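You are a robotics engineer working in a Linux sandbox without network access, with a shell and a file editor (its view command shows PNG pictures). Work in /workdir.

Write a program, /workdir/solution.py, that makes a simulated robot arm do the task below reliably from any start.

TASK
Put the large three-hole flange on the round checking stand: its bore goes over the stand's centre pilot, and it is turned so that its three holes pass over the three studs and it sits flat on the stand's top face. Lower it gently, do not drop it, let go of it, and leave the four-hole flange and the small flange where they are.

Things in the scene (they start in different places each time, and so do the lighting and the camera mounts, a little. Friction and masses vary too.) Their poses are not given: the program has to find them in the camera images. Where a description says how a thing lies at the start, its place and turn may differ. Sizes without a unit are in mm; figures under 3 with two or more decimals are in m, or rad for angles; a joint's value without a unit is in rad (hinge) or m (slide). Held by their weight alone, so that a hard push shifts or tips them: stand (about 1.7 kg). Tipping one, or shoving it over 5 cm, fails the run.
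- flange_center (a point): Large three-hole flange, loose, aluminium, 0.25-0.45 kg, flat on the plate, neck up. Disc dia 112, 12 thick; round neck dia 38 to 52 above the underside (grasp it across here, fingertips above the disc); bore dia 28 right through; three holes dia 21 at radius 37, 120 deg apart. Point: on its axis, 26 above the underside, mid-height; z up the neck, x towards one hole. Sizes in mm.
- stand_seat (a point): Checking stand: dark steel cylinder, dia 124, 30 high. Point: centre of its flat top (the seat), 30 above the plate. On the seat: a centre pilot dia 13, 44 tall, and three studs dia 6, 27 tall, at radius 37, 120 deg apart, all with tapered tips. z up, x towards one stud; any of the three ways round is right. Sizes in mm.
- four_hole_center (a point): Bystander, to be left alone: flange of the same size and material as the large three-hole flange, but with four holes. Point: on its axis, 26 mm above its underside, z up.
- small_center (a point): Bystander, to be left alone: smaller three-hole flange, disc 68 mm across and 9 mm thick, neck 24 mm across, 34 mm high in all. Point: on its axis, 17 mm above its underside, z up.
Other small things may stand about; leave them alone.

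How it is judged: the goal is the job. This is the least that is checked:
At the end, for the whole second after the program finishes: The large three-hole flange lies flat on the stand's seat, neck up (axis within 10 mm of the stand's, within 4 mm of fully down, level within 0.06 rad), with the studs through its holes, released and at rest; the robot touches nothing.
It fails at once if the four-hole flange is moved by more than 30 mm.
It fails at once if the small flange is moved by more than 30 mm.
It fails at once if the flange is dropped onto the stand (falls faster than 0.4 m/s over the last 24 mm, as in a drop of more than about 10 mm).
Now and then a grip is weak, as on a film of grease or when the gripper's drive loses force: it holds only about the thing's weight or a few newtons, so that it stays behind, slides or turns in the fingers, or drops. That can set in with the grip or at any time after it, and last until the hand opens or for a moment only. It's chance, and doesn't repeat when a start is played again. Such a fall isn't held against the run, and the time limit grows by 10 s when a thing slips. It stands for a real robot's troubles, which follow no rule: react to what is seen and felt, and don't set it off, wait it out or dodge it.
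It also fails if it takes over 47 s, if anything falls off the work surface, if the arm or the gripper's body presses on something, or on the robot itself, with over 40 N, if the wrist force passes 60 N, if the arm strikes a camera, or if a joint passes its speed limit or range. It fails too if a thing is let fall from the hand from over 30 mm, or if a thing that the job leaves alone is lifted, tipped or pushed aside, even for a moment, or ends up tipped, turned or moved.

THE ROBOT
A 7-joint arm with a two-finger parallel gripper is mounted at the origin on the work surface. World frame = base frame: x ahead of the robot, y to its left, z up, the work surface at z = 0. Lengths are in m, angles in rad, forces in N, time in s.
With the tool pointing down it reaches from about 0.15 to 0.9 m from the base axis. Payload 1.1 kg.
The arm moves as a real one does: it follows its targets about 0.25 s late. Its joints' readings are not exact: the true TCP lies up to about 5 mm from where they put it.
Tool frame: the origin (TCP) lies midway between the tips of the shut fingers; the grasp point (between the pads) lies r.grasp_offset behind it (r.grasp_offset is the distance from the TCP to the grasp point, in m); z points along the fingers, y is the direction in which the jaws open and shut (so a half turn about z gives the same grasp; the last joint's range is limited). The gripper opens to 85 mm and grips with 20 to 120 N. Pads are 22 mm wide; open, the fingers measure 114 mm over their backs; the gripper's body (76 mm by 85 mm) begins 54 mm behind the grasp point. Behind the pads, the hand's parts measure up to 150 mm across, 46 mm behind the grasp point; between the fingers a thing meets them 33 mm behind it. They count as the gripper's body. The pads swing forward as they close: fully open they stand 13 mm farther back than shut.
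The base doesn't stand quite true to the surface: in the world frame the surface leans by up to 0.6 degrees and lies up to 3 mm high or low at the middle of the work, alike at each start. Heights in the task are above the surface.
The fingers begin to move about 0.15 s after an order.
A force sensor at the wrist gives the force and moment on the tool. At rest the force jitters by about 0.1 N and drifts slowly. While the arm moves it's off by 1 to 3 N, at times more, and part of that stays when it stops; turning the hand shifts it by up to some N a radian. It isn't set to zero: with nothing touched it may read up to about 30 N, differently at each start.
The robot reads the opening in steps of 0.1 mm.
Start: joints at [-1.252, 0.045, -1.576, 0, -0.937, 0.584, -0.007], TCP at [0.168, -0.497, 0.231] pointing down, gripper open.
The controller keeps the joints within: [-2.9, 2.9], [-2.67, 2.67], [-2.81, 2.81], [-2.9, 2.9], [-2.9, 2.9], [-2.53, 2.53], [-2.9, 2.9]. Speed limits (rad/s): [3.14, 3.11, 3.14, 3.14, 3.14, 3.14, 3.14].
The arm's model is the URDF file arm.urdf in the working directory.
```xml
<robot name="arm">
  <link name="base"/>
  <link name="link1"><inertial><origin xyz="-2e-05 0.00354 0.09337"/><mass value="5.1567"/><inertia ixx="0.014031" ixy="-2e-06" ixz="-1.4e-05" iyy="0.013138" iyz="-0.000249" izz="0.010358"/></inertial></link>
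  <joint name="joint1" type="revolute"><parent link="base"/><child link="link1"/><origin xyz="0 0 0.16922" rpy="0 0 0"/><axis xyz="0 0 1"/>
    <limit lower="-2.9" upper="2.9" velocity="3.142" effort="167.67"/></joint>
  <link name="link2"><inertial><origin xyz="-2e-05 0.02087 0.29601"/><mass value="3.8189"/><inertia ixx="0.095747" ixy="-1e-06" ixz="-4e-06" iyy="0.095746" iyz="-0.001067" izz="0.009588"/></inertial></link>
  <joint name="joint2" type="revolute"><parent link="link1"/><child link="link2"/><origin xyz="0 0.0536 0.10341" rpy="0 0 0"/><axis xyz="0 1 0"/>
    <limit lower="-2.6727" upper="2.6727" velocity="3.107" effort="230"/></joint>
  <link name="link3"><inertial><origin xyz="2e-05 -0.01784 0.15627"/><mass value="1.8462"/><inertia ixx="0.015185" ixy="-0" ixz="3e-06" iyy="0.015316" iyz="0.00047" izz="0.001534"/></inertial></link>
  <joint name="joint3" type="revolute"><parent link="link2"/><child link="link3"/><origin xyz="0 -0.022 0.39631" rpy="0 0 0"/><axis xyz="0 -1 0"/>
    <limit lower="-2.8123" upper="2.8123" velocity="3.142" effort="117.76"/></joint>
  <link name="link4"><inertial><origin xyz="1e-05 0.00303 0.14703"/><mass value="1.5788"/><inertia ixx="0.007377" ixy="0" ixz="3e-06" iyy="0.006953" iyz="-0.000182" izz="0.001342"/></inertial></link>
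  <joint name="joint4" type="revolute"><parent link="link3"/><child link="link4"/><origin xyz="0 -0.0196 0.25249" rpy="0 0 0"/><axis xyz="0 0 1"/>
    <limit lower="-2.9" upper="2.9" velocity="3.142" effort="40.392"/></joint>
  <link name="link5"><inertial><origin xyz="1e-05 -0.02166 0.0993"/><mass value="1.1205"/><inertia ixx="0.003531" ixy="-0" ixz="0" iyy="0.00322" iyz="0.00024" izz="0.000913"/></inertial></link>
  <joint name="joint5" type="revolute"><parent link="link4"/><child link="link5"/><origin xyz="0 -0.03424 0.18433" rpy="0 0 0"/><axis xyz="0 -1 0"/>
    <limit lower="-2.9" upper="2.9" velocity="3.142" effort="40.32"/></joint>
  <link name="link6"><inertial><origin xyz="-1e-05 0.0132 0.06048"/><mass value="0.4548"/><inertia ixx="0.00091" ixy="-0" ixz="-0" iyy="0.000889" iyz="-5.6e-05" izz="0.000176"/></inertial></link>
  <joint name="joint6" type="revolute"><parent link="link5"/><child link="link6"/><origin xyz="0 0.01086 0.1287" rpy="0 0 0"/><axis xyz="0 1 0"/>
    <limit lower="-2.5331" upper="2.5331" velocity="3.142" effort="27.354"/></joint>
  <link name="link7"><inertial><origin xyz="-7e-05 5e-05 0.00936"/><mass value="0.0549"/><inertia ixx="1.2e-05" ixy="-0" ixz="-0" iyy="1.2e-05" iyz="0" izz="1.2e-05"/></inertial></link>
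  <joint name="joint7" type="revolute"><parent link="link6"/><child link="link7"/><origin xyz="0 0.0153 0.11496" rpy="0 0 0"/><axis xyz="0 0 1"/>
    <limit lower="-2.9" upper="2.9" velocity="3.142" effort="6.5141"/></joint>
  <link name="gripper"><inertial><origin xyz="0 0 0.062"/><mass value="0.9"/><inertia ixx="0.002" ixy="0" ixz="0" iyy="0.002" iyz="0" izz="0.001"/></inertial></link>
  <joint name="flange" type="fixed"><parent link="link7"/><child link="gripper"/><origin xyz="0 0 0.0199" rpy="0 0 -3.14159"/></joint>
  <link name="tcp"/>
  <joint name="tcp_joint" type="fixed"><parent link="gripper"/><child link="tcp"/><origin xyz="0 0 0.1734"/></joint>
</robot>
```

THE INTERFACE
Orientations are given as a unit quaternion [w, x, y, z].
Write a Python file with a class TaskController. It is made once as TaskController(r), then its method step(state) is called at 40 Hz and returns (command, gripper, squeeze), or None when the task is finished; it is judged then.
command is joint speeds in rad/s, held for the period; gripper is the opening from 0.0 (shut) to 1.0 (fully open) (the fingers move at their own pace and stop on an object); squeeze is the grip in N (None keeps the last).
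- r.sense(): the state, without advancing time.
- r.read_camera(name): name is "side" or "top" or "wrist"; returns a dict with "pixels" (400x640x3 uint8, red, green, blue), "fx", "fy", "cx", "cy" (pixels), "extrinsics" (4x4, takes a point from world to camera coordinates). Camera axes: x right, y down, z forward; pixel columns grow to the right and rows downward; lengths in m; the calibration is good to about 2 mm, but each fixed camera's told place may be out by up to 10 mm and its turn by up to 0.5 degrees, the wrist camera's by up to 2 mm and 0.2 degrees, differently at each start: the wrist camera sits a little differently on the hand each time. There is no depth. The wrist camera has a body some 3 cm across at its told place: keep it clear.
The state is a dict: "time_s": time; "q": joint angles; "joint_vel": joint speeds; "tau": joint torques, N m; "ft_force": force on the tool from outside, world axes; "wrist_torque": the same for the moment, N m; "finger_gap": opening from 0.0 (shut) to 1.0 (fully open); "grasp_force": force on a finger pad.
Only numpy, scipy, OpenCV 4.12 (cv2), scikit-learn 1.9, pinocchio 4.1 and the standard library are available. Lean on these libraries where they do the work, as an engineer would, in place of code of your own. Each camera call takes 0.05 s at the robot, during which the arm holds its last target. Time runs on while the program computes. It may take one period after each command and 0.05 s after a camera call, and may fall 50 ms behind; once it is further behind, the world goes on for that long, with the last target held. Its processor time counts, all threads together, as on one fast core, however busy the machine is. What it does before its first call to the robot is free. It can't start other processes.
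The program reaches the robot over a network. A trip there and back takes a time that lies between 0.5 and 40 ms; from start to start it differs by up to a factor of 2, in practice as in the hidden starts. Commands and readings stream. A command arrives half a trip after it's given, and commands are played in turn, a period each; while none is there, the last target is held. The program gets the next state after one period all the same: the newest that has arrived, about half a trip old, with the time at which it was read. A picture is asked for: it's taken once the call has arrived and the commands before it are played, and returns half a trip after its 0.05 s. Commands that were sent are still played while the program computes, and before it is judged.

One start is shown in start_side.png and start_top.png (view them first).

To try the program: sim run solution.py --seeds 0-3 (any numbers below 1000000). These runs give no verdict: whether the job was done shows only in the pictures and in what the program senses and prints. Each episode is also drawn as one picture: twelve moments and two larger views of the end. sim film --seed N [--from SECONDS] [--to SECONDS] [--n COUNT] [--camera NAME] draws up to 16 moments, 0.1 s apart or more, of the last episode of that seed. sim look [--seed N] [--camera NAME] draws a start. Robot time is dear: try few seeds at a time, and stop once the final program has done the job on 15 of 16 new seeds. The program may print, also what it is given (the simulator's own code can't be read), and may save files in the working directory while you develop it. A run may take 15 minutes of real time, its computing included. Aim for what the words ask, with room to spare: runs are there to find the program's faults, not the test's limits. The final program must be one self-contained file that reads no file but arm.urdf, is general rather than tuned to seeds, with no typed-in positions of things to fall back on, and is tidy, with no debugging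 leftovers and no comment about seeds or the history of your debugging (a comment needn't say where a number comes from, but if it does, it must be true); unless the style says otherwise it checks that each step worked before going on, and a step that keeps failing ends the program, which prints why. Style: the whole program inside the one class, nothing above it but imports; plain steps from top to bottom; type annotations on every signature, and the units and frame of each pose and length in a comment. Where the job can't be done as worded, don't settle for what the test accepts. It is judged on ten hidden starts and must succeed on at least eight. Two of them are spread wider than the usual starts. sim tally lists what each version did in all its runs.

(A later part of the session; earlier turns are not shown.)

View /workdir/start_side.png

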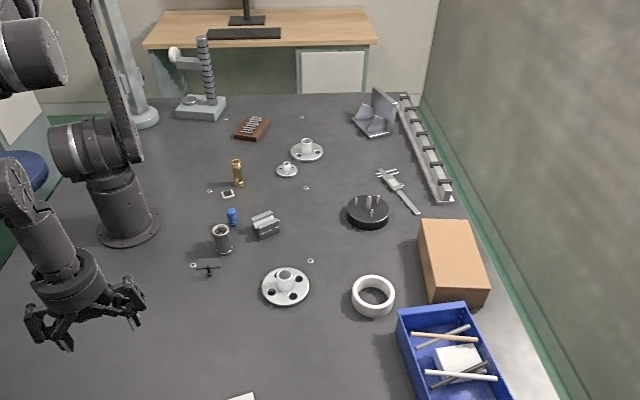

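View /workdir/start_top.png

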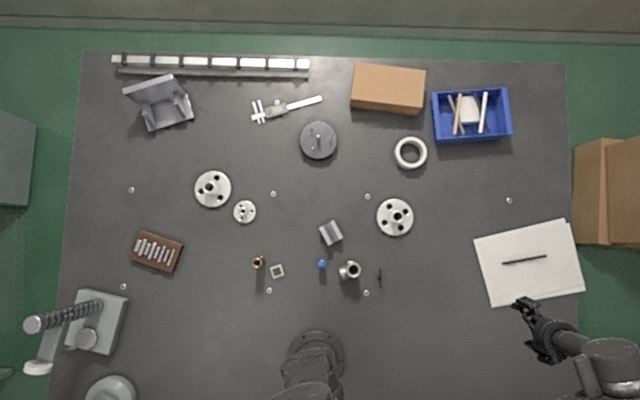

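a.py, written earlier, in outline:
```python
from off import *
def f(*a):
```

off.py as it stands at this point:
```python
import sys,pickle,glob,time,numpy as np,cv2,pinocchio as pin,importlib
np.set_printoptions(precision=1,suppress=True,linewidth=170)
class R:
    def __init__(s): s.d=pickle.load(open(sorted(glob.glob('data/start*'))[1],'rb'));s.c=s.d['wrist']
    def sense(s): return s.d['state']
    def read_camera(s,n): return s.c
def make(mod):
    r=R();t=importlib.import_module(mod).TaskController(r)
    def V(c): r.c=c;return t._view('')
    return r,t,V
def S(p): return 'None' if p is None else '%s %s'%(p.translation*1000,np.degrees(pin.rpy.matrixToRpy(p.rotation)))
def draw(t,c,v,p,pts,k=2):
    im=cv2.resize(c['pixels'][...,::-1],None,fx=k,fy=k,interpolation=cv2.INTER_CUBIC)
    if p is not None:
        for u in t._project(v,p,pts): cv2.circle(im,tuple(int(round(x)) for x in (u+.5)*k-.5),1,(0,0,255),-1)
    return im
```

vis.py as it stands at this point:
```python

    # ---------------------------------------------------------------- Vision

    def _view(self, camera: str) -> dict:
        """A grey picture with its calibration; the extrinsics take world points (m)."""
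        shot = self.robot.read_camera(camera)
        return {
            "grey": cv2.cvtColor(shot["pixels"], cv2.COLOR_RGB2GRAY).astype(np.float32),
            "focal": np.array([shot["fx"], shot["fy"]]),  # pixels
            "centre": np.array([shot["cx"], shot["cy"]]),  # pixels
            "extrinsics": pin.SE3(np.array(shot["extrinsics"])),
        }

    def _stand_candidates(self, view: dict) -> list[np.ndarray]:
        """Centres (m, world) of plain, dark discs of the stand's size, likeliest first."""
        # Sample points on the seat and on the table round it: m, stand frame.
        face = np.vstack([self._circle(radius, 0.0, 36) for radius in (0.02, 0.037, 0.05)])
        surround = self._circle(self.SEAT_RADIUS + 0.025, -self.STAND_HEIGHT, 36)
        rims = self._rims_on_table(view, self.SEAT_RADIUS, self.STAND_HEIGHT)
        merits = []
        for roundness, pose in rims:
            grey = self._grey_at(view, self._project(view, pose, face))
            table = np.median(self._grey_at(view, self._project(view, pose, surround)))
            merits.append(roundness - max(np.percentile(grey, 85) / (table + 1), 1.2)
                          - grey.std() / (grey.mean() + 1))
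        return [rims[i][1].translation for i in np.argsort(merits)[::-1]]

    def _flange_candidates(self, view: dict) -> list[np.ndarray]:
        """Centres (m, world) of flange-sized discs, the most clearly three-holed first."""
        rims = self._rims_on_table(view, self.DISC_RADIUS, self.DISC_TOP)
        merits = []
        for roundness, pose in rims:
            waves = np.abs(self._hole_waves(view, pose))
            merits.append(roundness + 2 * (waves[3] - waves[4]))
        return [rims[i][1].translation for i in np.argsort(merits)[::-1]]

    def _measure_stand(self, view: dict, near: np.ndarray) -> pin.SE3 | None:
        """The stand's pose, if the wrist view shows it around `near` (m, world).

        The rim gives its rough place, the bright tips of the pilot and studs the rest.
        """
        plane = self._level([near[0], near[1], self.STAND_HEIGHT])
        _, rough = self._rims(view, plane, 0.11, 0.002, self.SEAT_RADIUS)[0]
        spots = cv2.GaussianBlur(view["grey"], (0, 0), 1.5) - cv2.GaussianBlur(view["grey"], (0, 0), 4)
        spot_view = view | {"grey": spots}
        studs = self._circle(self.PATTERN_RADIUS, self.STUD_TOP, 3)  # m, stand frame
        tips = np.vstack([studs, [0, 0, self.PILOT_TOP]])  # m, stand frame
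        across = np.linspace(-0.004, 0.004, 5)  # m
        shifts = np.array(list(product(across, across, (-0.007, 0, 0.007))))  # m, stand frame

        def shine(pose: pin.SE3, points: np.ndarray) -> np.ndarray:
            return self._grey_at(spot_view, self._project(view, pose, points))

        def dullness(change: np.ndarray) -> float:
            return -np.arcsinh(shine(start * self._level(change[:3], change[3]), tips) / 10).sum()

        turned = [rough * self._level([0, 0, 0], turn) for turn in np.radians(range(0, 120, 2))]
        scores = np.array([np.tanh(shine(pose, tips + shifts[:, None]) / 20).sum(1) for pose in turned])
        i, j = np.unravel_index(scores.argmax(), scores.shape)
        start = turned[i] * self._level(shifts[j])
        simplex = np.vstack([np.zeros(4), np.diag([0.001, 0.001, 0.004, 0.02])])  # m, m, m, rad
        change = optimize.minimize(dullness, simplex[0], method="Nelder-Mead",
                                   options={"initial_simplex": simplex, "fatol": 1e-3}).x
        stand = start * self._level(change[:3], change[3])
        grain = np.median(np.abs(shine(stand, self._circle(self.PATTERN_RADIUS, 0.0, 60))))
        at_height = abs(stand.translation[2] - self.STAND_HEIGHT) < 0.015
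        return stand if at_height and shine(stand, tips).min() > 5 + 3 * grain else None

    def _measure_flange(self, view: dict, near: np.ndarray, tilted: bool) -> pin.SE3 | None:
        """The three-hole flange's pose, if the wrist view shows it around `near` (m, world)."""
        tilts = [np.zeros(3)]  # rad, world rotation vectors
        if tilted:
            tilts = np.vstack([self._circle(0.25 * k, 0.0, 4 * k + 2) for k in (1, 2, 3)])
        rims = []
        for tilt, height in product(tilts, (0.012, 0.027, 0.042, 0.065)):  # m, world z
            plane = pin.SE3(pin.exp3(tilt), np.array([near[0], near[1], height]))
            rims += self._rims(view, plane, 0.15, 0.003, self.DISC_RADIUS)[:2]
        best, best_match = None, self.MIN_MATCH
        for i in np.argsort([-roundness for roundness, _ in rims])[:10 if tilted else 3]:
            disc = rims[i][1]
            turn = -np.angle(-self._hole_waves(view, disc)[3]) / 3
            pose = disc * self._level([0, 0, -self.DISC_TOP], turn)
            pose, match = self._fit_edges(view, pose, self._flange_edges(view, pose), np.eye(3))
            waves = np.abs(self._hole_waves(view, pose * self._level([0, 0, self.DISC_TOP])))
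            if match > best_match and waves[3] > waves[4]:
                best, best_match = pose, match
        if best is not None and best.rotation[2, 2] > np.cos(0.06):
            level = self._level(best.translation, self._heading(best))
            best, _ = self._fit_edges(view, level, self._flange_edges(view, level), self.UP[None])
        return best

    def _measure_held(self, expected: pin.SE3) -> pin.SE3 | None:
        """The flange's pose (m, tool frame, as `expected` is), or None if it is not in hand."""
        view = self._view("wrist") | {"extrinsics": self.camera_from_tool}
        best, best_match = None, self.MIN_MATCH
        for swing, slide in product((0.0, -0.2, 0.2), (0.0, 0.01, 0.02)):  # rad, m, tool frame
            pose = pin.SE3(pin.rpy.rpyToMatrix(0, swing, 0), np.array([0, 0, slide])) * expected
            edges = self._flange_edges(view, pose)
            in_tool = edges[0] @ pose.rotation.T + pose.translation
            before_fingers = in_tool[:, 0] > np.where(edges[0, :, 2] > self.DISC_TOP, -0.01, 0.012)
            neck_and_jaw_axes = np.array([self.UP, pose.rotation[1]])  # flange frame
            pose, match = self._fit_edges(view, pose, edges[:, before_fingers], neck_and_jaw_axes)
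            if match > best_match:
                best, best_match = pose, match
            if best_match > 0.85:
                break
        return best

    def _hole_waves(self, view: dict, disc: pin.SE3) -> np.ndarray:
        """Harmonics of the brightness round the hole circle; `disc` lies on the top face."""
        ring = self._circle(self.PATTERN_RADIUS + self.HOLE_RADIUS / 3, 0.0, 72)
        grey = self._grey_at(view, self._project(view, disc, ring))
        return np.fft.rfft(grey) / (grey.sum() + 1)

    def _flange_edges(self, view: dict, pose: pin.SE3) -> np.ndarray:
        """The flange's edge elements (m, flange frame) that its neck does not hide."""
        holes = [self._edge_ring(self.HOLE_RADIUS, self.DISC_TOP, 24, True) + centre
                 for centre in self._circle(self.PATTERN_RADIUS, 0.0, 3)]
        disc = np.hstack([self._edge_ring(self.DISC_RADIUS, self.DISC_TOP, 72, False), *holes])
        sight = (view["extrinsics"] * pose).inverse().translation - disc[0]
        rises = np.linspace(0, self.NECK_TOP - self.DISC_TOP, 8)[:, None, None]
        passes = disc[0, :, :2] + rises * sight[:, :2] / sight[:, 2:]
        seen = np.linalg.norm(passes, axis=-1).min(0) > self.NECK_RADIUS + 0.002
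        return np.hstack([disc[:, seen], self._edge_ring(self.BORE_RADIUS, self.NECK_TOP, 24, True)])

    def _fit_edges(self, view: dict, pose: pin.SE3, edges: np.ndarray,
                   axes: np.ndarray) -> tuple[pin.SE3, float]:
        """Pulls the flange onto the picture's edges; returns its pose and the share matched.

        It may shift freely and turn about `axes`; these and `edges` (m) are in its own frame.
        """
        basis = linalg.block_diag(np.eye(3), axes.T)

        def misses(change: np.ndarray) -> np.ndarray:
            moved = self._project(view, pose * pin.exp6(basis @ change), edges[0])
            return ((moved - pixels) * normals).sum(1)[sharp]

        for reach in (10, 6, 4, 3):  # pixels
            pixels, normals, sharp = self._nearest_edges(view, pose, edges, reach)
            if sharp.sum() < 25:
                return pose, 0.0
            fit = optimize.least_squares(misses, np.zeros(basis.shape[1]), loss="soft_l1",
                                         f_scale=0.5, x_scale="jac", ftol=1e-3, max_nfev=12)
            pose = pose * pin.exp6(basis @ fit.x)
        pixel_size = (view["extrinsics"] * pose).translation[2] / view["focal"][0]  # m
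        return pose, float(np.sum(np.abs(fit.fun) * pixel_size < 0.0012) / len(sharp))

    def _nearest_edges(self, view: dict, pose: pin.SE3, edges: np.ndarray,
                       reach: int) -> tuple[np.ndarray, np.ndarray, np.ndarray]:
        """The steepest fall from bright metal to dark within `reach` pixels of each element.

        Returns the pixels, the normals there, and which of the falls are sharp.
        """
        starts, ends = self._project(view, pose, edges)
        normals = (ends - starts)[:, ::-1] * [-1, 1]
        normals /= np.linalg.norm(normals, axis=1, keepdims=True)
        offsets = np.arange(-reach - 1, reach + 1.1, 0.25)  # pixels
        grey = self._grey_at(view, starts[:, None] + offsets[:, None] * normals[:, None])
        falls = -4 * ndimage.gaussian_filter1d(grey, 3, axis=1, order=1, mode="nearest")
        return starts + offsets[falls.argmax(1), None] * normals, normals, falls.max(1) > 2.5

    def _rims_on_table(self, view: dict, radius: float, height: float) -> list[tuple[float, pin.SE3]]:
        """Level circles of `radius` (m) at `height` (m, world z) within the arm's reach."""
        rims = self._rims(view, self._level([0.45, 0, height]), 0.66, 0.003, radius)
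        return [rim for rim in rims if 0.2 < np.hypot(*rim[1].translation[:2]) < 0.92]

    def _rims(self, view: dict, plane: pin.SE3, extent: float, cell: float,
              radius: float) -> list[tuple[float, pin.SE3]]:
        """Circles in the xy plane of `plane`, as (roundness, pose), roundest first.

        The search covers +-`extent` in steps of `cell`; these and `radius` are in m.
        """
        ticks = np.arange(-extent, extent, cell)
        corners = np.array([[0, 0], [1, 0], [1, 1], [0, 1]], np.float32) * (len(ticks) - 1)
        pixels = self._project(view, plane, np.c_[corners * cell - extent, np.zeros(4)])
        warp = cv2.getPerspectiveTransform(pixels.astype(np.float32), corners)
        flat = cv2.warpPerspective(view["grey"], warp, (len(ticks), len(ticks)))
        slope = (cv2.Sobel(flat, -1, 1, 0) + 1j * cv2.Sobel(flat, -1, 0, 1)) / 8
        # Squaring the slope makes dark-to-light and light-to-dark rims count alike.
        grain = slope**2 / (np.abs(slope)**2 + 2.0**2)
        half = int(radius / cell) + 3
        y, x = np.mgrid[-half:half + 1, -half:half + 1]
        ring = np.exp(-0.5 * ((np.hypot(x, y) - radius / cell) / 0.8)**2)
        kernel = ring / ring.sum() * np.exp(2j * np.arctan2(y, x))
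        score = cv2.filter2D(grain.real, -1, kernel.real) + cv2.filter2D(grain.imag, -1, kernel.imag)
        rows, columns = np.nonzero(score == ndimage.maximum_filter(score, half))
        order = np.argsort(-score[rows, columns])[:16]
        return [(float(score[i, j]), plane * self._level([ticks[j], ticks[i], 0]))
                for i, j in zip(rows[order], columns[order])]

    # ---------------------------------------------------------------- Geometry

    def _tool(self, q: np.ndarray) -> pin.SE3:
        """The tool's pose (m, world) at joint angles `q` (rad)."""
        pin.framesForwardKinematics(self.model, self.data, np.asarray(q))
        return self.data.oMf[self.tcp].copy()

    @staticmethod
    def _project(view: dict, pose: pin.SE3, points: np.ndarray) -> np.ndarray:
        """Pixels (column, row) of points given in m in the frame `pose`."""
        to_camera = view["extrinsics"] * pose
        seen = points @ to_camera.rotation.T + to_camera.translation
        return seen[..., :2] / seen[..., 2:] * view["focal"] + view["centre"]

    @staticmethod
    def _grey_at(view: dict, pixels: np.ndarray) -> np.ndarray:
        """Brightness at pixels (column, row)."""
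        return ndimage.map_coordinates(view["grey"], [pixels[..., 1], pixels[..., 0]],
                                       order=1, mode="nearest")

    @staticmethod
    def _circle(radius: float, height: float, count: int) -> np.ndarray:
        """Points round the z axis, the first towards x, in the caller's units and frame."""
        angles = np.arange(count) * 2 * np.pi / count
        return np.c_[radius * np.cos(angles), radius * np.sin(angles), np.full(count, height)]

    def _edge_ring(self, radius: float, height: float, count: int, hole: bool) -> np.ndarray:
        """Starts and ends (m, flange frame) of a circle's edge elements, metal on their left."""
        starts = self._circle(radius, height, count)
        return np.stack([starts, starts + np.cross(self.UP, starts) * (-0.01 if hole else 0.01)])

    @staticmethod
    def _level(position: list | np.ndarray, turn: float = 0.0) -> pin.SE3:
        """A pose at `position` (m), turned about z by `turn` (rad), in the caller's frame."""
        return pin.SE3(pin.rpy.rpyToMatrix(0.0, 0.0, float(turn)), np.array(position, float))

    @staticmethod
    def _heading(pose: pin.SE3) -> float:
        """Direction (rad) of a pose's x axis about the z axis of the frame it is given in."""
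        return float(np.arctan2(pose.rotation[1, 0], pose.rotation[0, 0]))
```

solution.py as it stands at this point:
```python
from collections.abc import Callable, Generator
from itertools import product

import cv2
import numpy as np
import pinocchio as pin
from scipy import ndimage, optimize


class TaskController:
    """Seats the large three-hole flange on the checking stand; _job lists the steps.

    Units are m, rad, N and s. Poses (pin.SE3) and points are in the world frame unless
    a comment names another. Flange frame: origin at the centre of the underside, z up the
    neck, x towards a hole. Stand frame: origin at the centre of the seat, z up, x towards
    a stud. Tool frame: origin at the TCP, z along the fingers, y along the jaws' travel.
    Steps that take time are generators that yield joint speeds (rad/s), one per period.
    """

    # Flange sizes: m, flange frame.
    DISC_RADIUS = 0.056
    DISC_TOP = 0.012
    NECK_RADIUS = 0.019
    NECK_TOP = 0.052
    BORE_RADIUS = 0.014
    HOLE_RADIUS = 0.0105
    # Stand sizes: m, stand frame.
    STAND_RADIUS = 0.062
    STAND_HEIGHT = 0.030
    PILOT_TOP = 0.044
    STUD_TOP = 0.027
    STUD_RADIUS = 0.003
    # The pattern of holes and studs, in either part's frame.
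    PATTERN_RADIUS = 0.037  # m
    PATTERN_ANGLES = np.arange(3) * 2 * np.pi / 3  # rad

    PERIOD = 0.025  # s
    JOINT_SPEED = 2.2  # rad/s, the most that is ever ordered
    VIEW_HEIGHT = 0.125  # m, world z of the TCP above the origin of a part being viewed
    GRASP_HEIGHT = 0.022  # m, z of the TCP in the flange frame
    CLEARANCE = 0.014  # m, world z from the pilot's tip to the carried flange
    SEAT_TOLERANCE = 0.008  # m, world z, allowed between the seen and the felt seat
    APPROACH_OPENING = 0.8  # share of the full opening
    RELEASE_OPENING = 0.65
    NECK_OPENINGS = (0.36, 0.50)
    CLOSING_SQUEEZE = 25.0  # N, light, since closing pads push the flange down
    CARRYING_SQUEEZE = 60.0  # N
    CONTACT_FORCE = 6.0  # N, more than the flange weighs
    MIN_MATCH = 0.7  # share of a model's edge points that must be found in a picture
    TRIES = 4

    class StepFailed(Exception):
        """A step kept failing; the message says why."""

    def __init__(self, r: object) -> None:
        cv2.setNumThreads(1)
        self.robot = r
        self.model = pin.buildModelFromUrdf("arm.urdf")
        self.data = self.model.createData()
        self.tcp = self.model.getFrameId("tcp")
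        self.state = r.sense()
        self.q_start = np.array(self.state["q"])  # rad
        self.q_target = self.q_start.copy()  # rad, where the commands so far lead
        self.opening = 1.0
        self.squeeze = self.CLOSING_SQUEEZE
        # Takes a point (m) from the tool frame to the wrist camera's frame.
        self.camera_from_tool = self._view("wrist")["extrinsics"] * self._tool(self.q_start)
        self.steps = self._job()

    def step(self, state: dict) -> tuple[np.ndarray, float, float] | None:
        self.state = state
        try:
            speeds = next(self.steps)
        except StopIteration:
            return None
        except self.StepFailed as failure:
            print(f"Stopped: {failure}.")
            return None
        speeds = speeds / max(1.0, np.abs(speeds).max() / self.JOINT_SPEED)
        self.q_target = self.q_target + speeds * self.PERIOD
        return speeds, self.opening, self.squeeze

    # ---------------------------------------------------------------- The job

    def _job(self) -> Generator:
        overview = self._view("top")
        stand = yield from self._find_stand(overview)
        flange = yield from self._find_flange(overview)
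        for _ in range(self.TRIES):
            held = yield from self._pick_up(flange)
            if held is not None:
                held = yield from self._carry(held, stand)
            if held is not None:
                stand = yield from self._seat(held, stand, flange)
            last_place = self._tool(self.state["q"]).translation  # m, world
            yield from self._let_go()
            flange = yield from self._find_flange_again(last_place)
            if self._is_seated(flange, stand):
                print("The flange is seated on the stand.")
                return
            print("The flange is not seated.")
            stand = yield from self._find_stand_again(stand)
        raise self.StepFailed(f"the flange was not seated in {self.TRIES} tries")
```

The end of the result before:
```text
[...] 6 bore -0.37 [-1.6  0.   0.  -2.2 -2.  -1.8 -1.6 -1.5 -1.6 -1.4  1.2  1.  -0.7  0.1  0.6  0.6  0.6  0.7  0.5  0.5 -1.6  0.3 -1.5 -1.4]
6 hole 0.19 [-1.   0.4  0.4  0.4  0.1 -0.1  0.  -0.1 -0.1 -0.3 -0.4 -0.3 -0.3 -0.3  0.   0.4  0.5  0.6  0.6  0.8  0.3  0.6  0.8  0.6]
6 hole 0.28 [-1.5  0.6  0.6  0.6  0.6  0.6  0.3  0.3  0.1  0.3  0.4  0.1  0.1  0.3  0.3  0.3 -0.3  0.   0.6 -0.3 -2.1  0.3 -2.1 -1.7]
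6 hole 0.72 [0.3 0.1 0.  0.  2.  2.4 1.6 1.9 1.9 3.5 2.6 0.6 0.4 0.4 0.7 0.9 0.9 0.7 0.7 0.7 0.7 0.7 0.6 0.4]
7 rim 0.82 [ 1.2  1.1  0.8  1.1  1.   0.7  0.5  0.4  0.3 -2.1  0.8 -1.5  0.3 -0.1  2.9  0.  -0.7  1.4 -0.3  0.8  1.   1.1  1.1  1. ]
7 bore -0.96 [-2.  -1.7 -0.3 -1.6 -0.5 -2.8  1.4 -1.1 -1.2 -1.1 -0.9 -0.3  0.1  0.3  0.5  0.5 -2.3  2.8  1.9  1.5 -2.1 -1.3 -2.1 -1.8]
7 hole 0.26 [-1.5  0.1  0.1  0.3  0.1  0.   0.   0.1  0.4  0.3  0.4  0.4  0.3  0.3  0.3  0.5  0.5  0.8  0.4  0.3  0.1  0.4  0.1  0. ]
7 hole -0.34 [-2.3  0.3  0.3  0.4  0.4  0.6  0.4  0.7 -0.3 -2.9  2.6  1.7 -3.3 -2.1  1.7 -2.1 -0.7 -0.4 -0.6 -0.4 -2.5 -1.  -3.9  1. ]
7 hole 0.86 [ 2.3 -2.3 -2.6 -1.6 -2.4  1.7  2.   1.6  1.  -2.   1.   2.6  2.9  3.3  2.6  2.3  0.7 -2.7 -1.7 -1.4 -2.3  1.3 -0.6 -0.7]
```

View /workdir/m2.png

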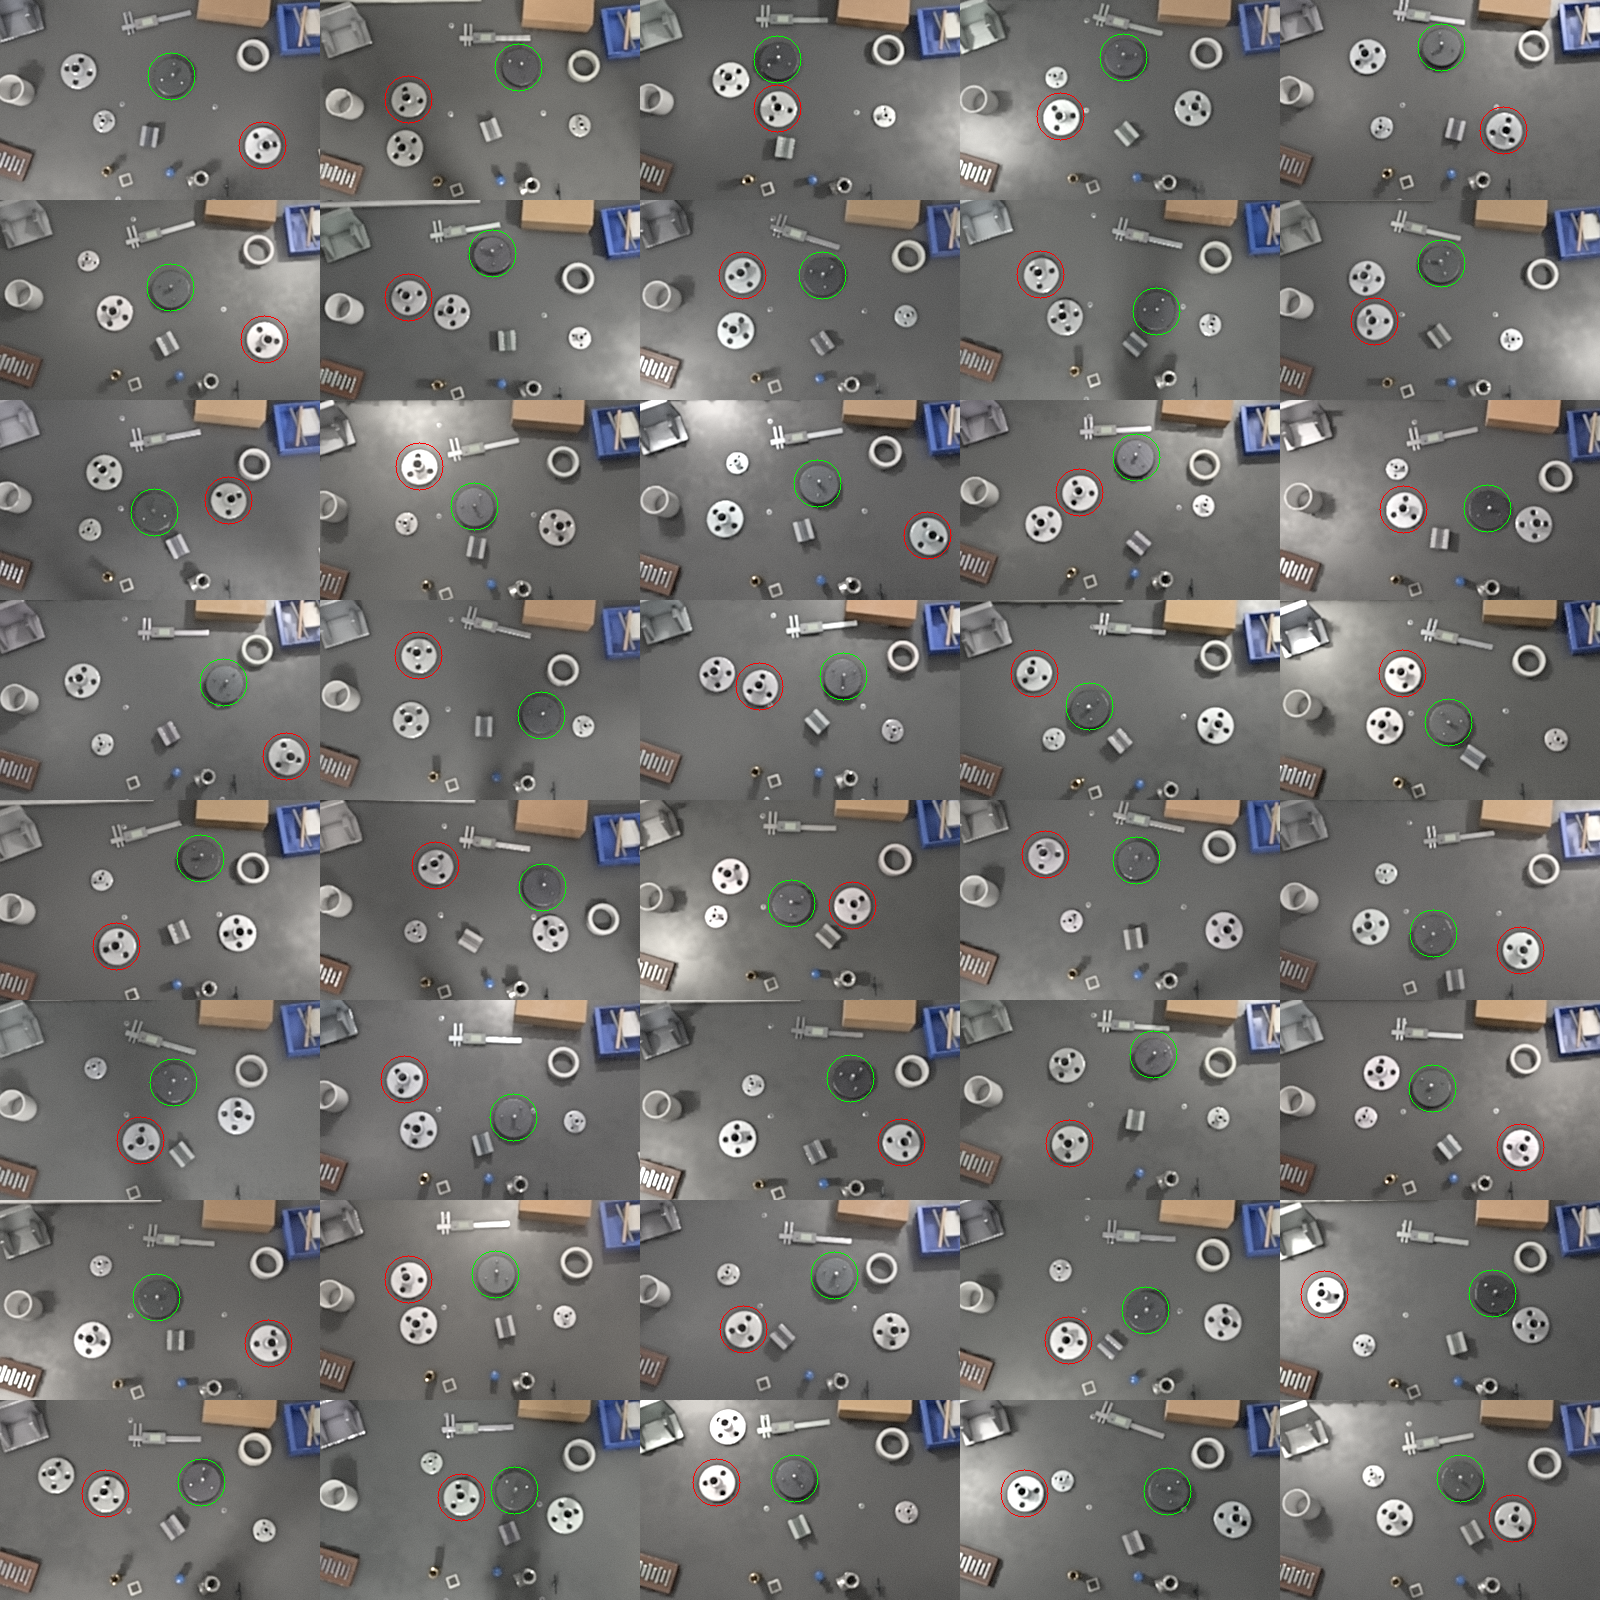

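```bash
cd /workdir; cat > mid.py <<'E'
    def _job(self) -> Generator:
        overview = self._view("top")
        stand = yield from self._find_stand(overview)
        flange = yield from self._find_flange(self._flange_candidates(overview)[:self.TRIES])
        free_place = flange
        for _ in range(self.TRIES):
            if flange.translation[2] < 0.008 and self._tilt(flange) < self.LEVEL:
                free_place = flange
            picked = yield from self._pick_up(flange, stand)
            seated = picked and (yield from self._seat(stand))
            if not seated and self._holding():
                yield from self._put_back(free_place, stand)
            yield from self._let_go()
            flange = yield from self._find_flange_again()
            if self._is_seated(flange, stand):
                print("The flange is seated on the stand.")
                return
            print("The flange is not seated yet.")
            view = yield from self._look_at(stand.translation)
            stand = self._measure_stand(view, stand.translation) or stand
        raise self.StepFailed(f"the flange was not seated in {self.TRIES} tries")

    def _find_stand(self, overview: dict) -> Generator:
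        """Looks closely at the likeliest places; returns the stand's pose (m, world)."""
        for place in self._stand_candidates(overview)[:3]:
            for turn, height in ((0.0, self.TRAVEL_HEIGHT), (0.8, 0.11)):  # rad; m, world z
                view = yield from self._look_at(place, turn, height)
                stand = self._measure_stand(view, place)
                if stand is not None:
                    return stand
        raise self.StepFailed("the stand with its pilot and three studs was not found")

    def _find_flange(self, places: list[np.ndarray]) -> Generator:
        """Looks closely at `places` (m, world); returns the flange's pose (m, world)."""
        for place in places:
            view = yield from self._look_at(place)
            flange = self._measure_flange(view, place)
            if flange is not None:
                return flange
        raise self.StepFailed("the large three-hole flange was not found lying neck up")

    def _find_flange_again(self) -> Generator:
        """Looks below the hand, then farther round; returns the flange's pose (m, world)."""
        place = self._tool(self.q_target).translation
        view = yield from self._look_at(place)
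        flange = self._measure_flange(view, place)
        if flange is None:
            view = yield from self._look_at(place, height=0.32)
            places = self._flange_candidates(view)[:2] + self._flange_candidates(self._view("top"))[:2]
            flange = yield from self._find_flange(places)
        elif np.hypot(*(flange.translation - place)[:2]) > 0.04:
            flange = yield from self._find_flange([flange.translation, place])
        return flange

    def _pick_up(self, flange: pin.SE3, stand: pin.SE3) -> Generator:
        """Grips the neck and lifts; returns whether the flange hangs firmly in the hand."""
        grasp = self._choose_grasp(flange)
        above = grasp * self._level([0, 0, -0.06])
        self.opening = self.APPROACH_OPENING
        yield from self._move(self._at_height(above, self.TRAVEL_HEIGHT))
        yield from self._move(above)
        empty = yield from self._steady_force()
        if not (yield from self._move(grasp, speed=0.06, free_force=empty)):
            print("The fingers met something on the way to the neck.")
            return False
        yield from self._settle()
        self.held = self._tool(self.state["q"]).inverse() * flange
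        self.opening, self.squeeze = 0.0, self.CLOSING_SQUEEZE
        yield from self._wait(0.6)
        if not self._holding():
            print("The fingers did not close on the neck.")
            return False
        self.squeeze = self.CARRYING_SQUEEZE
        gripped = self.held
        if not (yield from self._lift(stand)):
            print("The flange slipped out during the lift.")
            return False
        weight = (empty - (yield from self._steady_force()))[2]  # N
        seen = self._measure_held()
        slip = gripped.inverse() * self.held  # m, flange frame
        if not (seen or weight > 1.5) or slip.translation[2] < -0.006 or self._tilt(slip) > 0.15:
            print("The flange is not held firmly.")
            return False
        return self._holding()

    def _seat(self, stand: pin.SE3) -> Generator:
        """Carries the flange over the studs and lowers it; returns whether it got down."""
        ways_round = [stand * self._level([0, 0, 0], turn) for turn in self.PATTERN_ANGLES]
        seat = ways_round[np.argmin([self._twist(way * self.held.inverse()) for way in ways_round])]
        if not (yield from self._carry(seat, stand)):
            print("The flange slipped out or met something on the way to the stand.")
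            return False
        self._measure_held()
        yield from self._lower(seat, self.PILOT_TOP + 0.006)
        self._measure_held()
        return self._holding() and self._is_seated(self._tool(self.state["q"]) * self.held, stand)

    def _put_back(self, place: pin.SE3, stand: pin.SE3) -> Generator:
        """Sets the flange down at `place` (m, world) so that it can be gripped afresh."""
        way = (self._tool(self.q_target) * self.held).translation - place.translation  # m, world
        if np.hypot(*way[:2]) > 0.02:
            arrived = (yield from self._lift(stand)) and (yield from self._carry(place, stand))
            if self._holding() and not arrived:
                raise self.StepFailed("the way back to the flange's place is blocked")
        yield from self._lower(place, 0.025)

    def _let_go(self) -> Generator:
        """Opens the fingers and draws them back off the neck."""
        self.opening = max(self.opening, self.RELEASE_OPENING)
        for _ in range(self.TRIES):
            yield from self._wait(0.45)
            if self.state["finger_gap"] > self.RELEASE_OPENING - 0.05:
                yield from self._move(self._tool(self.q_target) * self._level([0, 0, -0.045]))
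                return
        raise self.StepFailed("the fingers did not open")

    # ---------------------------------------------------------------- Choices and checks

    def _choose_grasp(self, flange: pin.SE3) -> pin.SE3:
        """A tool pose (m, world) that keeps the fingers between the holes, clear of the studs.

        Level jaws, little wrist twist and a hole facing the wrist camera are preferred.
        """
        grasps = [flange * self._pointing_down([0, 0, self.GRASP_HEIGHT], k * np.pi / 3)
                  for k in range(6)]
        costs = [8 * abs(grasp.rotation[2, 1]) + self._twist(grasp)**2 + 1.1 * (k % 2)
                 for k, grasp in enumerate(grasps)]
        return grasps[np.argmin(costs)]

    def _holding(self) -> bool:
        """Whether the closing fingers are kept apart by something as wide as the neck."""
        narrowest, widest = self.NECK_OPENINGS
        return self.opening == 0 and narrowest < self.state["finger_gap"] < widest

    def _is_seated(self, flange: pin.SE3, stand: pin.SE3) -> bool:
        """Whether the flange is down on the seat with the pilot and the studs through it."""
        offset = stand.inverse() * flange  # m, stand frame
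        turn = np.angle(np.exp(3j * self._heading(offset))) / 3  # rad, hole to nearest stud
        return bool(np.hypot(*offset.translation[:2]) < 0.009 and abs(turn) < 0.24
                    and abs(offset.translation[2]) < self.HEIGHT_TOLERANCE + 0.001
                    and self._tilt(offset) < self.LEVEL)

    # ---------------------------------------------------------------- Motion

    def _look_at(self, place: np.ndarray, turn: float = 0.0,
                 height: float = TRAVEL_HEIGHT) -> Generator:
        """Returns a wrist view of `place` (m, world), with the TCP at `height` (m, world z).

        The camera is on the side away from the base, turned from there by `turn` (rad).
        """
        tool = self._tool(self.q_target)
        if tool.translation[2] < self.TRAVEL_HEIGHT - 0.01:
            yield from self._move(self._at_height(tool, self.TRAVEL_HEIGHT))
        self.opening = 1.0
        over = self._pointing_down([place[0], place[1], height], np.arctan2(place[1], place[0]) + turn)
        # Standing back (m, tool frame) puts the place ahead of the fingers in the picture.
        yield from self._move(over * self._level([-0.025, 0, 0]))
        yield from self._settle()
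        return self._view("wrist")

    def _lift(self, stand: pin.SE3) -> Generator:
        """Raises the flange straight up to carrying height; returns whether it is still held."""
        tool = self._tool(self.q_target)
        flange = tool * self.held
        lowest = flange.translation[2] - self.DISC_RADIUS * np.sin(self._tilt(flange))  # m, world z
        rise = max(stand.translation[2] + self.CARRY_HEIGHT - lowest, 0.0)  # m
        return (yield from self._move(self._level([0, 0, rise]) * tool, speed=0.1))

    def _carry(self, place: pin.SE3, stand: pin.SE3) -> Generator:
        """Brings the flange above its pose `place` (m, world); returns whether it arrived."""
        free_force = yield from self._steady_force()
        above = self._at_height(place, stand.translation[2] + self.CARRY_HEIGHT)
        arrived = yield from self._move(above * self.held.inverse(), 0.22, free_force)
        yield from self._settle()
        return arrived and self._holding()

    def _lower(self, place: pin.SE3, feel_from: float) -> Generator:
        """Lowers the flange towards its pose `place` (m, world) until it is borne or lost.

        From `feel_from` (m above `place`) it moves slowly, and the last part slower still.
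        """
        goal = place * self.held.inverse()
        free_force = yield from self._steady_force()
        height = feel_from  # m, world z above the goal
        if (yield from self._move(self._level([0, 0, height]) * goal, 0.08, free_force)):
            while height > -self.HEIGHT_TOLERANCE and self._holding():
                if np.linalg.norm(self.state["ft_force"] - free_force) > self.CONTACT_FORCE:
                    yield from self._halt()
                    break
                speed = 0.025 if height > self.HEIGHT_TOLERANCE else 0.008  # m/s
                height -= speed * self.PERIOD
                yield self._speeds_to(self._level([0, 0, height]) * goal)
        yield from self._wait(0.15)

    def _move(self, goal: pin.SE3, speed: float = 0.32,
              free_force: np.ndarray | None = None) -> Generator:
        """Moves the tool in a line to `goal` (m, world) at a mean `speed` (m/s).

        Returns False early if a held flange is lost, or if the wrist force strays
        from `free_force` (N, world).
        """
        start = self._tool(self.q_target)
        shift = goal.translation - start.translation  # m, world
        turn = pin.log3(goal.rotation @ start.rotation.T)  # rad, world
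        length = np.linalg.norm(shift)  # m
        duration = max(length / speed, 2 * np.sqrt(length), np.linalg.norm(turn) / 0.9, 0.3)  # s
        for share in np.linspace(0, 1, int(duration / self.PERIOD) + 1)[1:]:
            if self.opening == 0 and not self._holding():
                return False
            if (free_force is not None
                    and np.linalg.norm(self.state["ft_force"] - free_force) > self.BUMP_FORCE):
                yield from self._halt()
                return False
            eased = share**3 * (10 - 15 * share + 6 * share**2)
            yield self._speeds_to(pin.SE3(pin.exp3(eased * turn) @ start.rotation,
                                          start.translation + eased * shift))
        if np.linalg.norm(pin.log6(goal.inverse() * self._tool(self.q_target)).vector) > 0.005:
            raise self.StepFailed("the arm cannot reach the pose it needs")
        return True

    def _speeds_to(self, goal: pin.SE3) -> np.ndarray:
        """Joint speeds (rad/s) that take the target to the near tool pose `goal` (m, world)."""
        q = self.q_target.copy()
        # The spare freedom keeps the forearm's roll and the wrist's bend as at the start.
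        q[[3, 5]] += 0.02 * (self.q_start - q)[[3, 5]]
        for _ in range(3):
            error = pin.log6(self._tool(q).inverse() * goal).vector
            jacobian = pin.computeFrameJacobian(self.model, self.data, q, self.tcp, pin.LOCAL)
            q += jacobian.T @ np.linalg.solve(jacobian @ jacobian.T + 1e-4 * np.eye(6), error)
            q = np.clip(q, self.model.lowerPositionLimit + 0.1, self.model.upperPositionLimit - 0.1)
        return (q - self.q_target) / self.PERIOD

    def _halt(self) -> Generator:
        """Draws the target, which runs ahead of the arm, back to where the arm is."""
        speeds = (self.state["q"] - self.q_target) / (2 * self.PERIOD)
        yield speeds
        yield speeds

    def _settle(self) -> Generator:
        """Waits, for a second at most, until the arm has caught up with its target."""
        for _ in range(round(1 / self.PERIOD)):
            if np.abs(self.state["q"] - self.q_target).max() < 0.003:
                return
            yield np.zeros(7)

    def _steady_force(self) -> Generator:
        """Returns the wrist force (N, world) with the arm at rest."""
        yield from self._settle()
        readings = []
        for _ in range(3):
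            yield np.zeros(7)
            readings.append(self.state["ft_force"])
        return np.mean(readings, axis=0)

    def _wait(self, seconds: float) -> Generator:
        for _ in range(round(seconds / self.PERIOD)):
            yield np.zeros(7)
E
python - <<'E'
h=open('head.py').read();h=h[:h.index('    def _job')]
h=h.replace('Callable, ','').replace('DISC_RADIUS = 0.055  # of the top face, inside its chamfer','DISC_RADIUS = 0.0553  # where the chamfered rim shows')
a=h.index('    VIEW_HEIGHT');b=h.index('    APPROACH_OPENING')
h=h[:a]+'''    TRAVEL_HEIGHT = 0.14  # m, world z of the empty hand's TCP
    GRASP_HEIGHT = 0.023  # m, z of the TCP in the flange frame
    CARRY_HEIGHT = PILOT_TOP + 0.02  # m, z of the carried flange in the stand frame
    HEIGHT_TOLERANCE = 0.008  # m, world z, allowed between a seen and a felt height
    LEVEL = 0.06  # rad, the most tilt that counts as flat
'''+h[b:]
h=h.replace("    MIN_MATCH","    BUMP_FORCE = 12.0  # N, stops a faster move\n    MIN_MATCH")
h=h.replace("        # Takes a point","        self.held = pin.SE3.Identity()  # m, the gripped flange's pose in the tool frame\n        # Takes a point")
v=open('vis.py').read()
a=v.index('    def _measure_flange');b=v.index('    def _hole_waves')
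v=v[:a]+'''    def _measure_flange(self, view: dict, near: np.ndarray) -> pin.SE3 | None:
        """The three-hole flange's pose, if the wrist view shows it around `near` (m, world)."""
        flange, match = self._search_flange(view, near, np.zeros((1, 3)))
        if match < 0.85:
            tilts = np.vstack([self._circle(0.25 * k, 0.0, 4 * k + 1) for k in range(4)])
            leaning, leaning_match = self._search_flange(view, near, tilts)
            flange = leaning if leaning_match > match else flange
        if flange is not None and self._tilt(flange) < self.LEVEL:
            level = self._level(flange.translation, self._heading(flange))
            flange, _ = self._fit_edges(view, level, self._flange_edges(view, level),
                                        np.eye(6)[[0, 1, 2, 5]])
        return flange

    def _search_flange(self, view: dict, near: np.ndarray,
                       tilts: np.ndarray) -> tuple[pin.SE3 | None, float]:
        """Fits the flange to the roundest rims around `near`; returns the best pose and match.

        `near` and the pose are in m, `tilts` are rotation vectors in rad; all in the world frame.
        """
        rims = []
        for tilt, height in product(tilts, (0.012, 0.027, 0.042, 0.065)):  # m, world z
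            plane = pin.SE3(pin.exp3(tilt), np.array([near[0], near[1], height]))
            rims += self._rims(view, plane, 0.16, 0.003, self.DISC_RADIUS)[:2]
        merits = [self._flange_merit(view, *rim) for rim in rims]
        best, best_match = None, self.MIN_MATCH
        for i in np.argsort(merits)[::-1][:3 + len(tilts) // 4]:
            disc = rims[i][1]
            turn = -np.angle(-self._hole_waves(view, disc)[3]) / 3
            pose = disc * self._level([0, 0, -self.DISC_TOP], turn)
            pose, match = self._fit_edges(view, pose, self._flange_edges(view, pose), np.eye(6))
            waves = np.abs(self._hole_waves(view, pose * self._level([0, 0, self.DISC_TOP])))
            if match > best_match and waves[3] > waves[4]:
                best, best_match = pose, match
        return best, best_match

    def _measure_held(self) -> bool:
        """Updates the flange's pose in the hand from a wrist view; returns whether it was seen."""
        view = self._view("wrist") | {"extrinsics": self.camera_from_tool}
        expected, best_match = self.held, self.MIN_MATCH
        pads = self._level([0, 0, -self.robot.grasp_offset])  # m, tool frame
        for swing, slide in product((0.0, -0.2, 0.2), (0.0, 0.01, 0.02)):  # rad; m, tool frame
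            slip = pin.SE3(pin.rpy.rpyToMatrix(0, swing, 0), np.array([0, 0, slide]))
            pose = pads * slip * pads.inverse() * expected
            edges = self._flange_edges(view, pose)
            ahead = (edges[0] @ pose.rotation.T + pose.translation)[:, 0]  # m, tool x
            in_sight = (ahead > 0.012) | (edges[0, :, 2] > self.DISC_TOP)
            # The neck can be centred by the pads, slide down, swing between them and spin.
            motions = np.vstack([(pose.inverse() * pads).action.T[[1, 2, 4]], np.eye(6)[5]])
            pose, match = self._fit_edges(view, pose, edges[:, in_sight], motions)
            if match > best_match:
                self.held, best_match = pose, match
            if best_match > 0.8:
                break
        return best_match > self.MIN_MATCH

    def _flange_merit(self, view: dict, roundness: float, disc: pin.SE3) -> float:
        """How much a rim at `disc` (m, world) looks like the three-hole flange's."""
        waves = np.abs(self._hole_waves(view, disc))
        return roundness + 2 * (waves[3] - waves[4])

'''+v[b:]
v=v.replace('''        merits = []
        for roundness, pose in rims:
            waves = np.abs(self._hole_waves(view, pose))
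            merits.append(roundness + 2 * (waves[3] - waves[4]))
''','''        merits = [self._flange_merit(view, *rim) for rim in rims]
''')
v=v.replace('axes: np.ndarray','motions: np.ndarray').replace('''It may shift freely and turn about `axes`; these and `edges` (m) are in its own frame.
        """
        basis = linalg.block_diag(np.eye(3), axes.T)
''','''`pose` (m) is in the frame that the view's extrinsics take. `motions` are the twists
        that the flange may make; these and `edges` (m) are in the flange frame.
        """
''').replace('basis @ change','change @ motions').replace('basis @ fit.x','fit.x @ motions').replace('basis.shape[1]','len(motions)')
open('solution.py','w').write(h.replace('linalg, ','')+open('mid.py').read()+v)
E
cat > devtail.py <<'E'

import pickle,time
np.set_printoptions(precision=1,suppress=True)
Base=TaskController
def S(p): return 'None' if p is None else '%s %s'%(p.translation*1000,np.degrees(pin.rpy.matrixToRpy(p.rotation)))
class TaskController(Base):
    def __init__(s,r):
        s.views=[];s.log=[];s.ms=[];s.id=time.time_ns()%10**13;super().__init__(r);print('id',s.id)
    def P(s,*a): print('%.1f'%s.state['time_s'],*a,' '.join('%.2f'%m for m in s.ms));s.ms=[]
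    def step(s,st):
        o=super().step(st);s.log.append(dict(st,qc=s.q_target))
        if o is None: pickle.dump((s.views,s.log),open('data/run_%d.pkl'%s.id,'wb'))
        return o
    def _view(s,c):
        v=super()._view(c);s.views.append(dict(v,grey=v['grey'].astype('u1'),name=c,st=s.state,held=s.held));return v
    def _fit_edges(s,*a):
        o=super()._fit_edges(*a);s.ms.append(o[1]);return o
    def _measure_stand(s,v,n):
        o=super()._measure_stand(v,n);s.views[-1].update(kind='stand',near=n,out=o);s.P('stand',S(o));return o
    def _measure_flange(s,v,n):
        o=super()._measure_flange(v,n);s.views[-1].update(kind='flange',near=n,out=o);s.P('flange',S(o));return o
    def _measure_held(s):
        o=super()._measure_held();s.views[-1].update(kind='held',out=s.held);s.P('held',o,S(s.held),'gap %.3f F %.0f |'%(s.state['finger_gap'],s.state['grasp_force']));return o
    def _is_seated(s,f,t):
        o=super()._is_seated(f,t);s.P('seated',o,S(t.inverse()*f));return o
E
cat > reach.py <<'E'
from off import *
r,t,V=make('solution')
def run(g):
    m=0
    for v in g:
        m=max(m,abs(v).max());t.q_target=t.q_target+v*.025/max(1,abs(v).max()/2.2);t.state=dict(t.state,q=t.q_target)
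    return m
for p in ([.3,0],[.25,-.3],[.35,.45],[.78,.3],[.8,.4],[.7,-.4]):
    t.q_target=t.q_start.copy()
    try:
        a=run(t._look_at(np.array([.55,0,0])));b=run(t._look_at(np.array(p)));c=run(t._move(t._choose_grasp(t._level([*p,0],1.))));print(p,a,b,c,t.q_target)
    except Exception as e: print(p,e)
E
python reach.py; cat solution.py devtail.py > dev.py; sim run dev.py --seeds 0-3
```

```text
[0.3, 0] 'TaskController' object has no attribute '_pointing_down'
[0.25, -0.3] 'TaskController' object has no attribute '_pointing_down'
[0.35, 0.45] 'TaskController' object has no attribute '_pointing_down'
[0.78, 0.3] 'TaskController' object has no attribute '_pointing_down'
[0.8, 0.4] 'TaskController' object has no attribute '_pointing_down'
[0.7, -0.4] 'TaskController' object has no attribute '_pointing_down'
seed 0: stopped at 0.10 s: the program stopped with an error, or used up its computing time (0.1 s)
  peaks (forces smoothed over 0.04 s; joint_speed as a share of its limit): {'wrist_N': 0.01, 'joint_speed': 0.0}
  printed:
    Traceback (most recent call last):
      File "/workdir/dev.py", line 602, in step
        o=super().step(st);s.log.append(dict(st,qc=s.q_target))
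      File "/workdir/dev.py", line 76, in step
        speeds = next(self.steps)
      File "/workdir/dev.py", line 90, in _job
        stand = yield from self._find_stand(overview)
                ^^^^^^^^^^^^^^^^^^^^^^^^^^^^^^^^^^^^^
      File "/workdir/dev.py", line 114, in _find_stand
        view = yield from self._look_at(place, turn, height)
               ^^^^^^^^^^^^^^^^^^^^^^^^^^^^^^^^^^^^^^^^^^^^^
      File "/workdir/dev.py", line 242, in _look_at
        over = self._pointing_down([place[0], place[1], height], np.arctan2(place[1], place[0]) + turn)
               ^^^^^^^^^^^^^^^^^^^
    AttributeError: 'TaskController' object has no attribute '_pointing_down'
    id 4786451880763
seed 1: stopped at 0.10 s: the program stopped with an error, or used up its computing time (0.1 s)
  peaks (forces smoothed over 0.04 s; joint_speed as a share of its limit): {'wrist_N': 0.01, 'joint_speed': 0.0}
  printed:
    Traceback (most recent call last):
      File "/workdir/dev.py", line 602, in step
        o=super().step(st);s.log.append(dict(st,qc=s.q_target))
      File "/workdir/dev.py", line 76, in step
        speeds = next(self.steps)
      File "/workdir/dev.py", line 90, in _job
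        stand = yield from self._find_stand(overview)
                ^^^^^^^^^^^^^^^^^^^^^^^^^^^^^^^^^^^^^
      File "/workdir/dev.py", line 114, in _find_stand
        view = yield from self._look_at(place, turn, height)
               ^^^^^^^^^^^^^^^^^^^^^^^^^^^^^^^^^^^^^^^^^^^^^
      File "/workdir/dev.py", line 242, in _look_at
        over = self._pointing_down([place[0], place[1], height], np.arctan2(place[1], place[0]) + turn)
               ^^^^^^^^^^^^^^^^^^^
    AttributeError: 'TaskController' object has no attribute '_pointing_down'
    id 4786142675572
seed 2: stopped at 0.10 s: the program stopped with an error, or used up its computing time (0.1 s)
  peaks (forces smoothed over 0.04 s; joint_speed as a share of its limit): {'wrist_N': 0.01, 'joint_speed': 0.0}
  printed:
    Traceback (most recent call last):
      File "/workdir/dev.py", line 602, in step
        o=super().step(st);s.log.append(dict(st,qc=s.q_target))
      File "/workdir/dev.py", line 76, in step
        speeds = next(self.steps)
      File "/workdir/dev.py", line 90, in _job
        stand = yield from self._find_stand(overview)
                ^^^^^^^^^^^^^^^^^^^^^^^^^^^^^^^^^^^^^
      File "/workdir/dev.py", line 114, in _find_stand
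        view = yield from self._look_at(place, turn, height)
               ^^^^^^^^^^^^^^^^^^^^^^^^^^^^^^^^^^^^^^^^^^^^^
      File "/workdir/dev.py", line 242, in _look_at
        over = self._pointing_down([place[0], place[1], height], np.arctan2(place[1], place[0]) + turn)
               ^^^^^^^^^^^^^^^^^^^
    AttributeError: 'TaskController' object has no attribute '_pointing_down'
    id 4786428378506
seed 3: stopped at 0.10 s: the program stopped with an error, or used up its computing time (0.1 s)
  peaks (forces smoothed over 0.04 s; joint_speed as a share of its limit): {'wrist_N': 0.01, 'joint_speed': 0.0}
  printed:
    Traceback (most recent call last):
      File "/workdir/dev.py", line 602, in step
        o=super().step(st);s.log.append(dict(st,qc=s.q_target))
      File "/workdir/dev.py", line 76, in step
        speeds = next(self.steps)
      File "/workdir/dev.py", line 90, in _job
        stand = yield from self._find_stand(overview)
                ^^^^^^^^^^^^^^^^^^^^^^^^^^^^^^^^^^^^^
      File "/workdir/dev.py", line 114, in _find_stand
        view = yield from self._look_at(place, turn, height)
               ^^^^^^^^^^^^^^^^^^^^^^^^^^^^^^^^^^^^^^^^^^^^^
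      File "/workdir/dev.py", line 242, in _look_at
        over = self._pointing_down([place[0], place[1], height], np.arctan2(place[1], place[0]) + turn)
               ^^^^^^^^^^^^^^^^^^^
    AttributeError: 'TaskController' object has no attribute '_pointing_down'
    id 4786444663698
4 run
```

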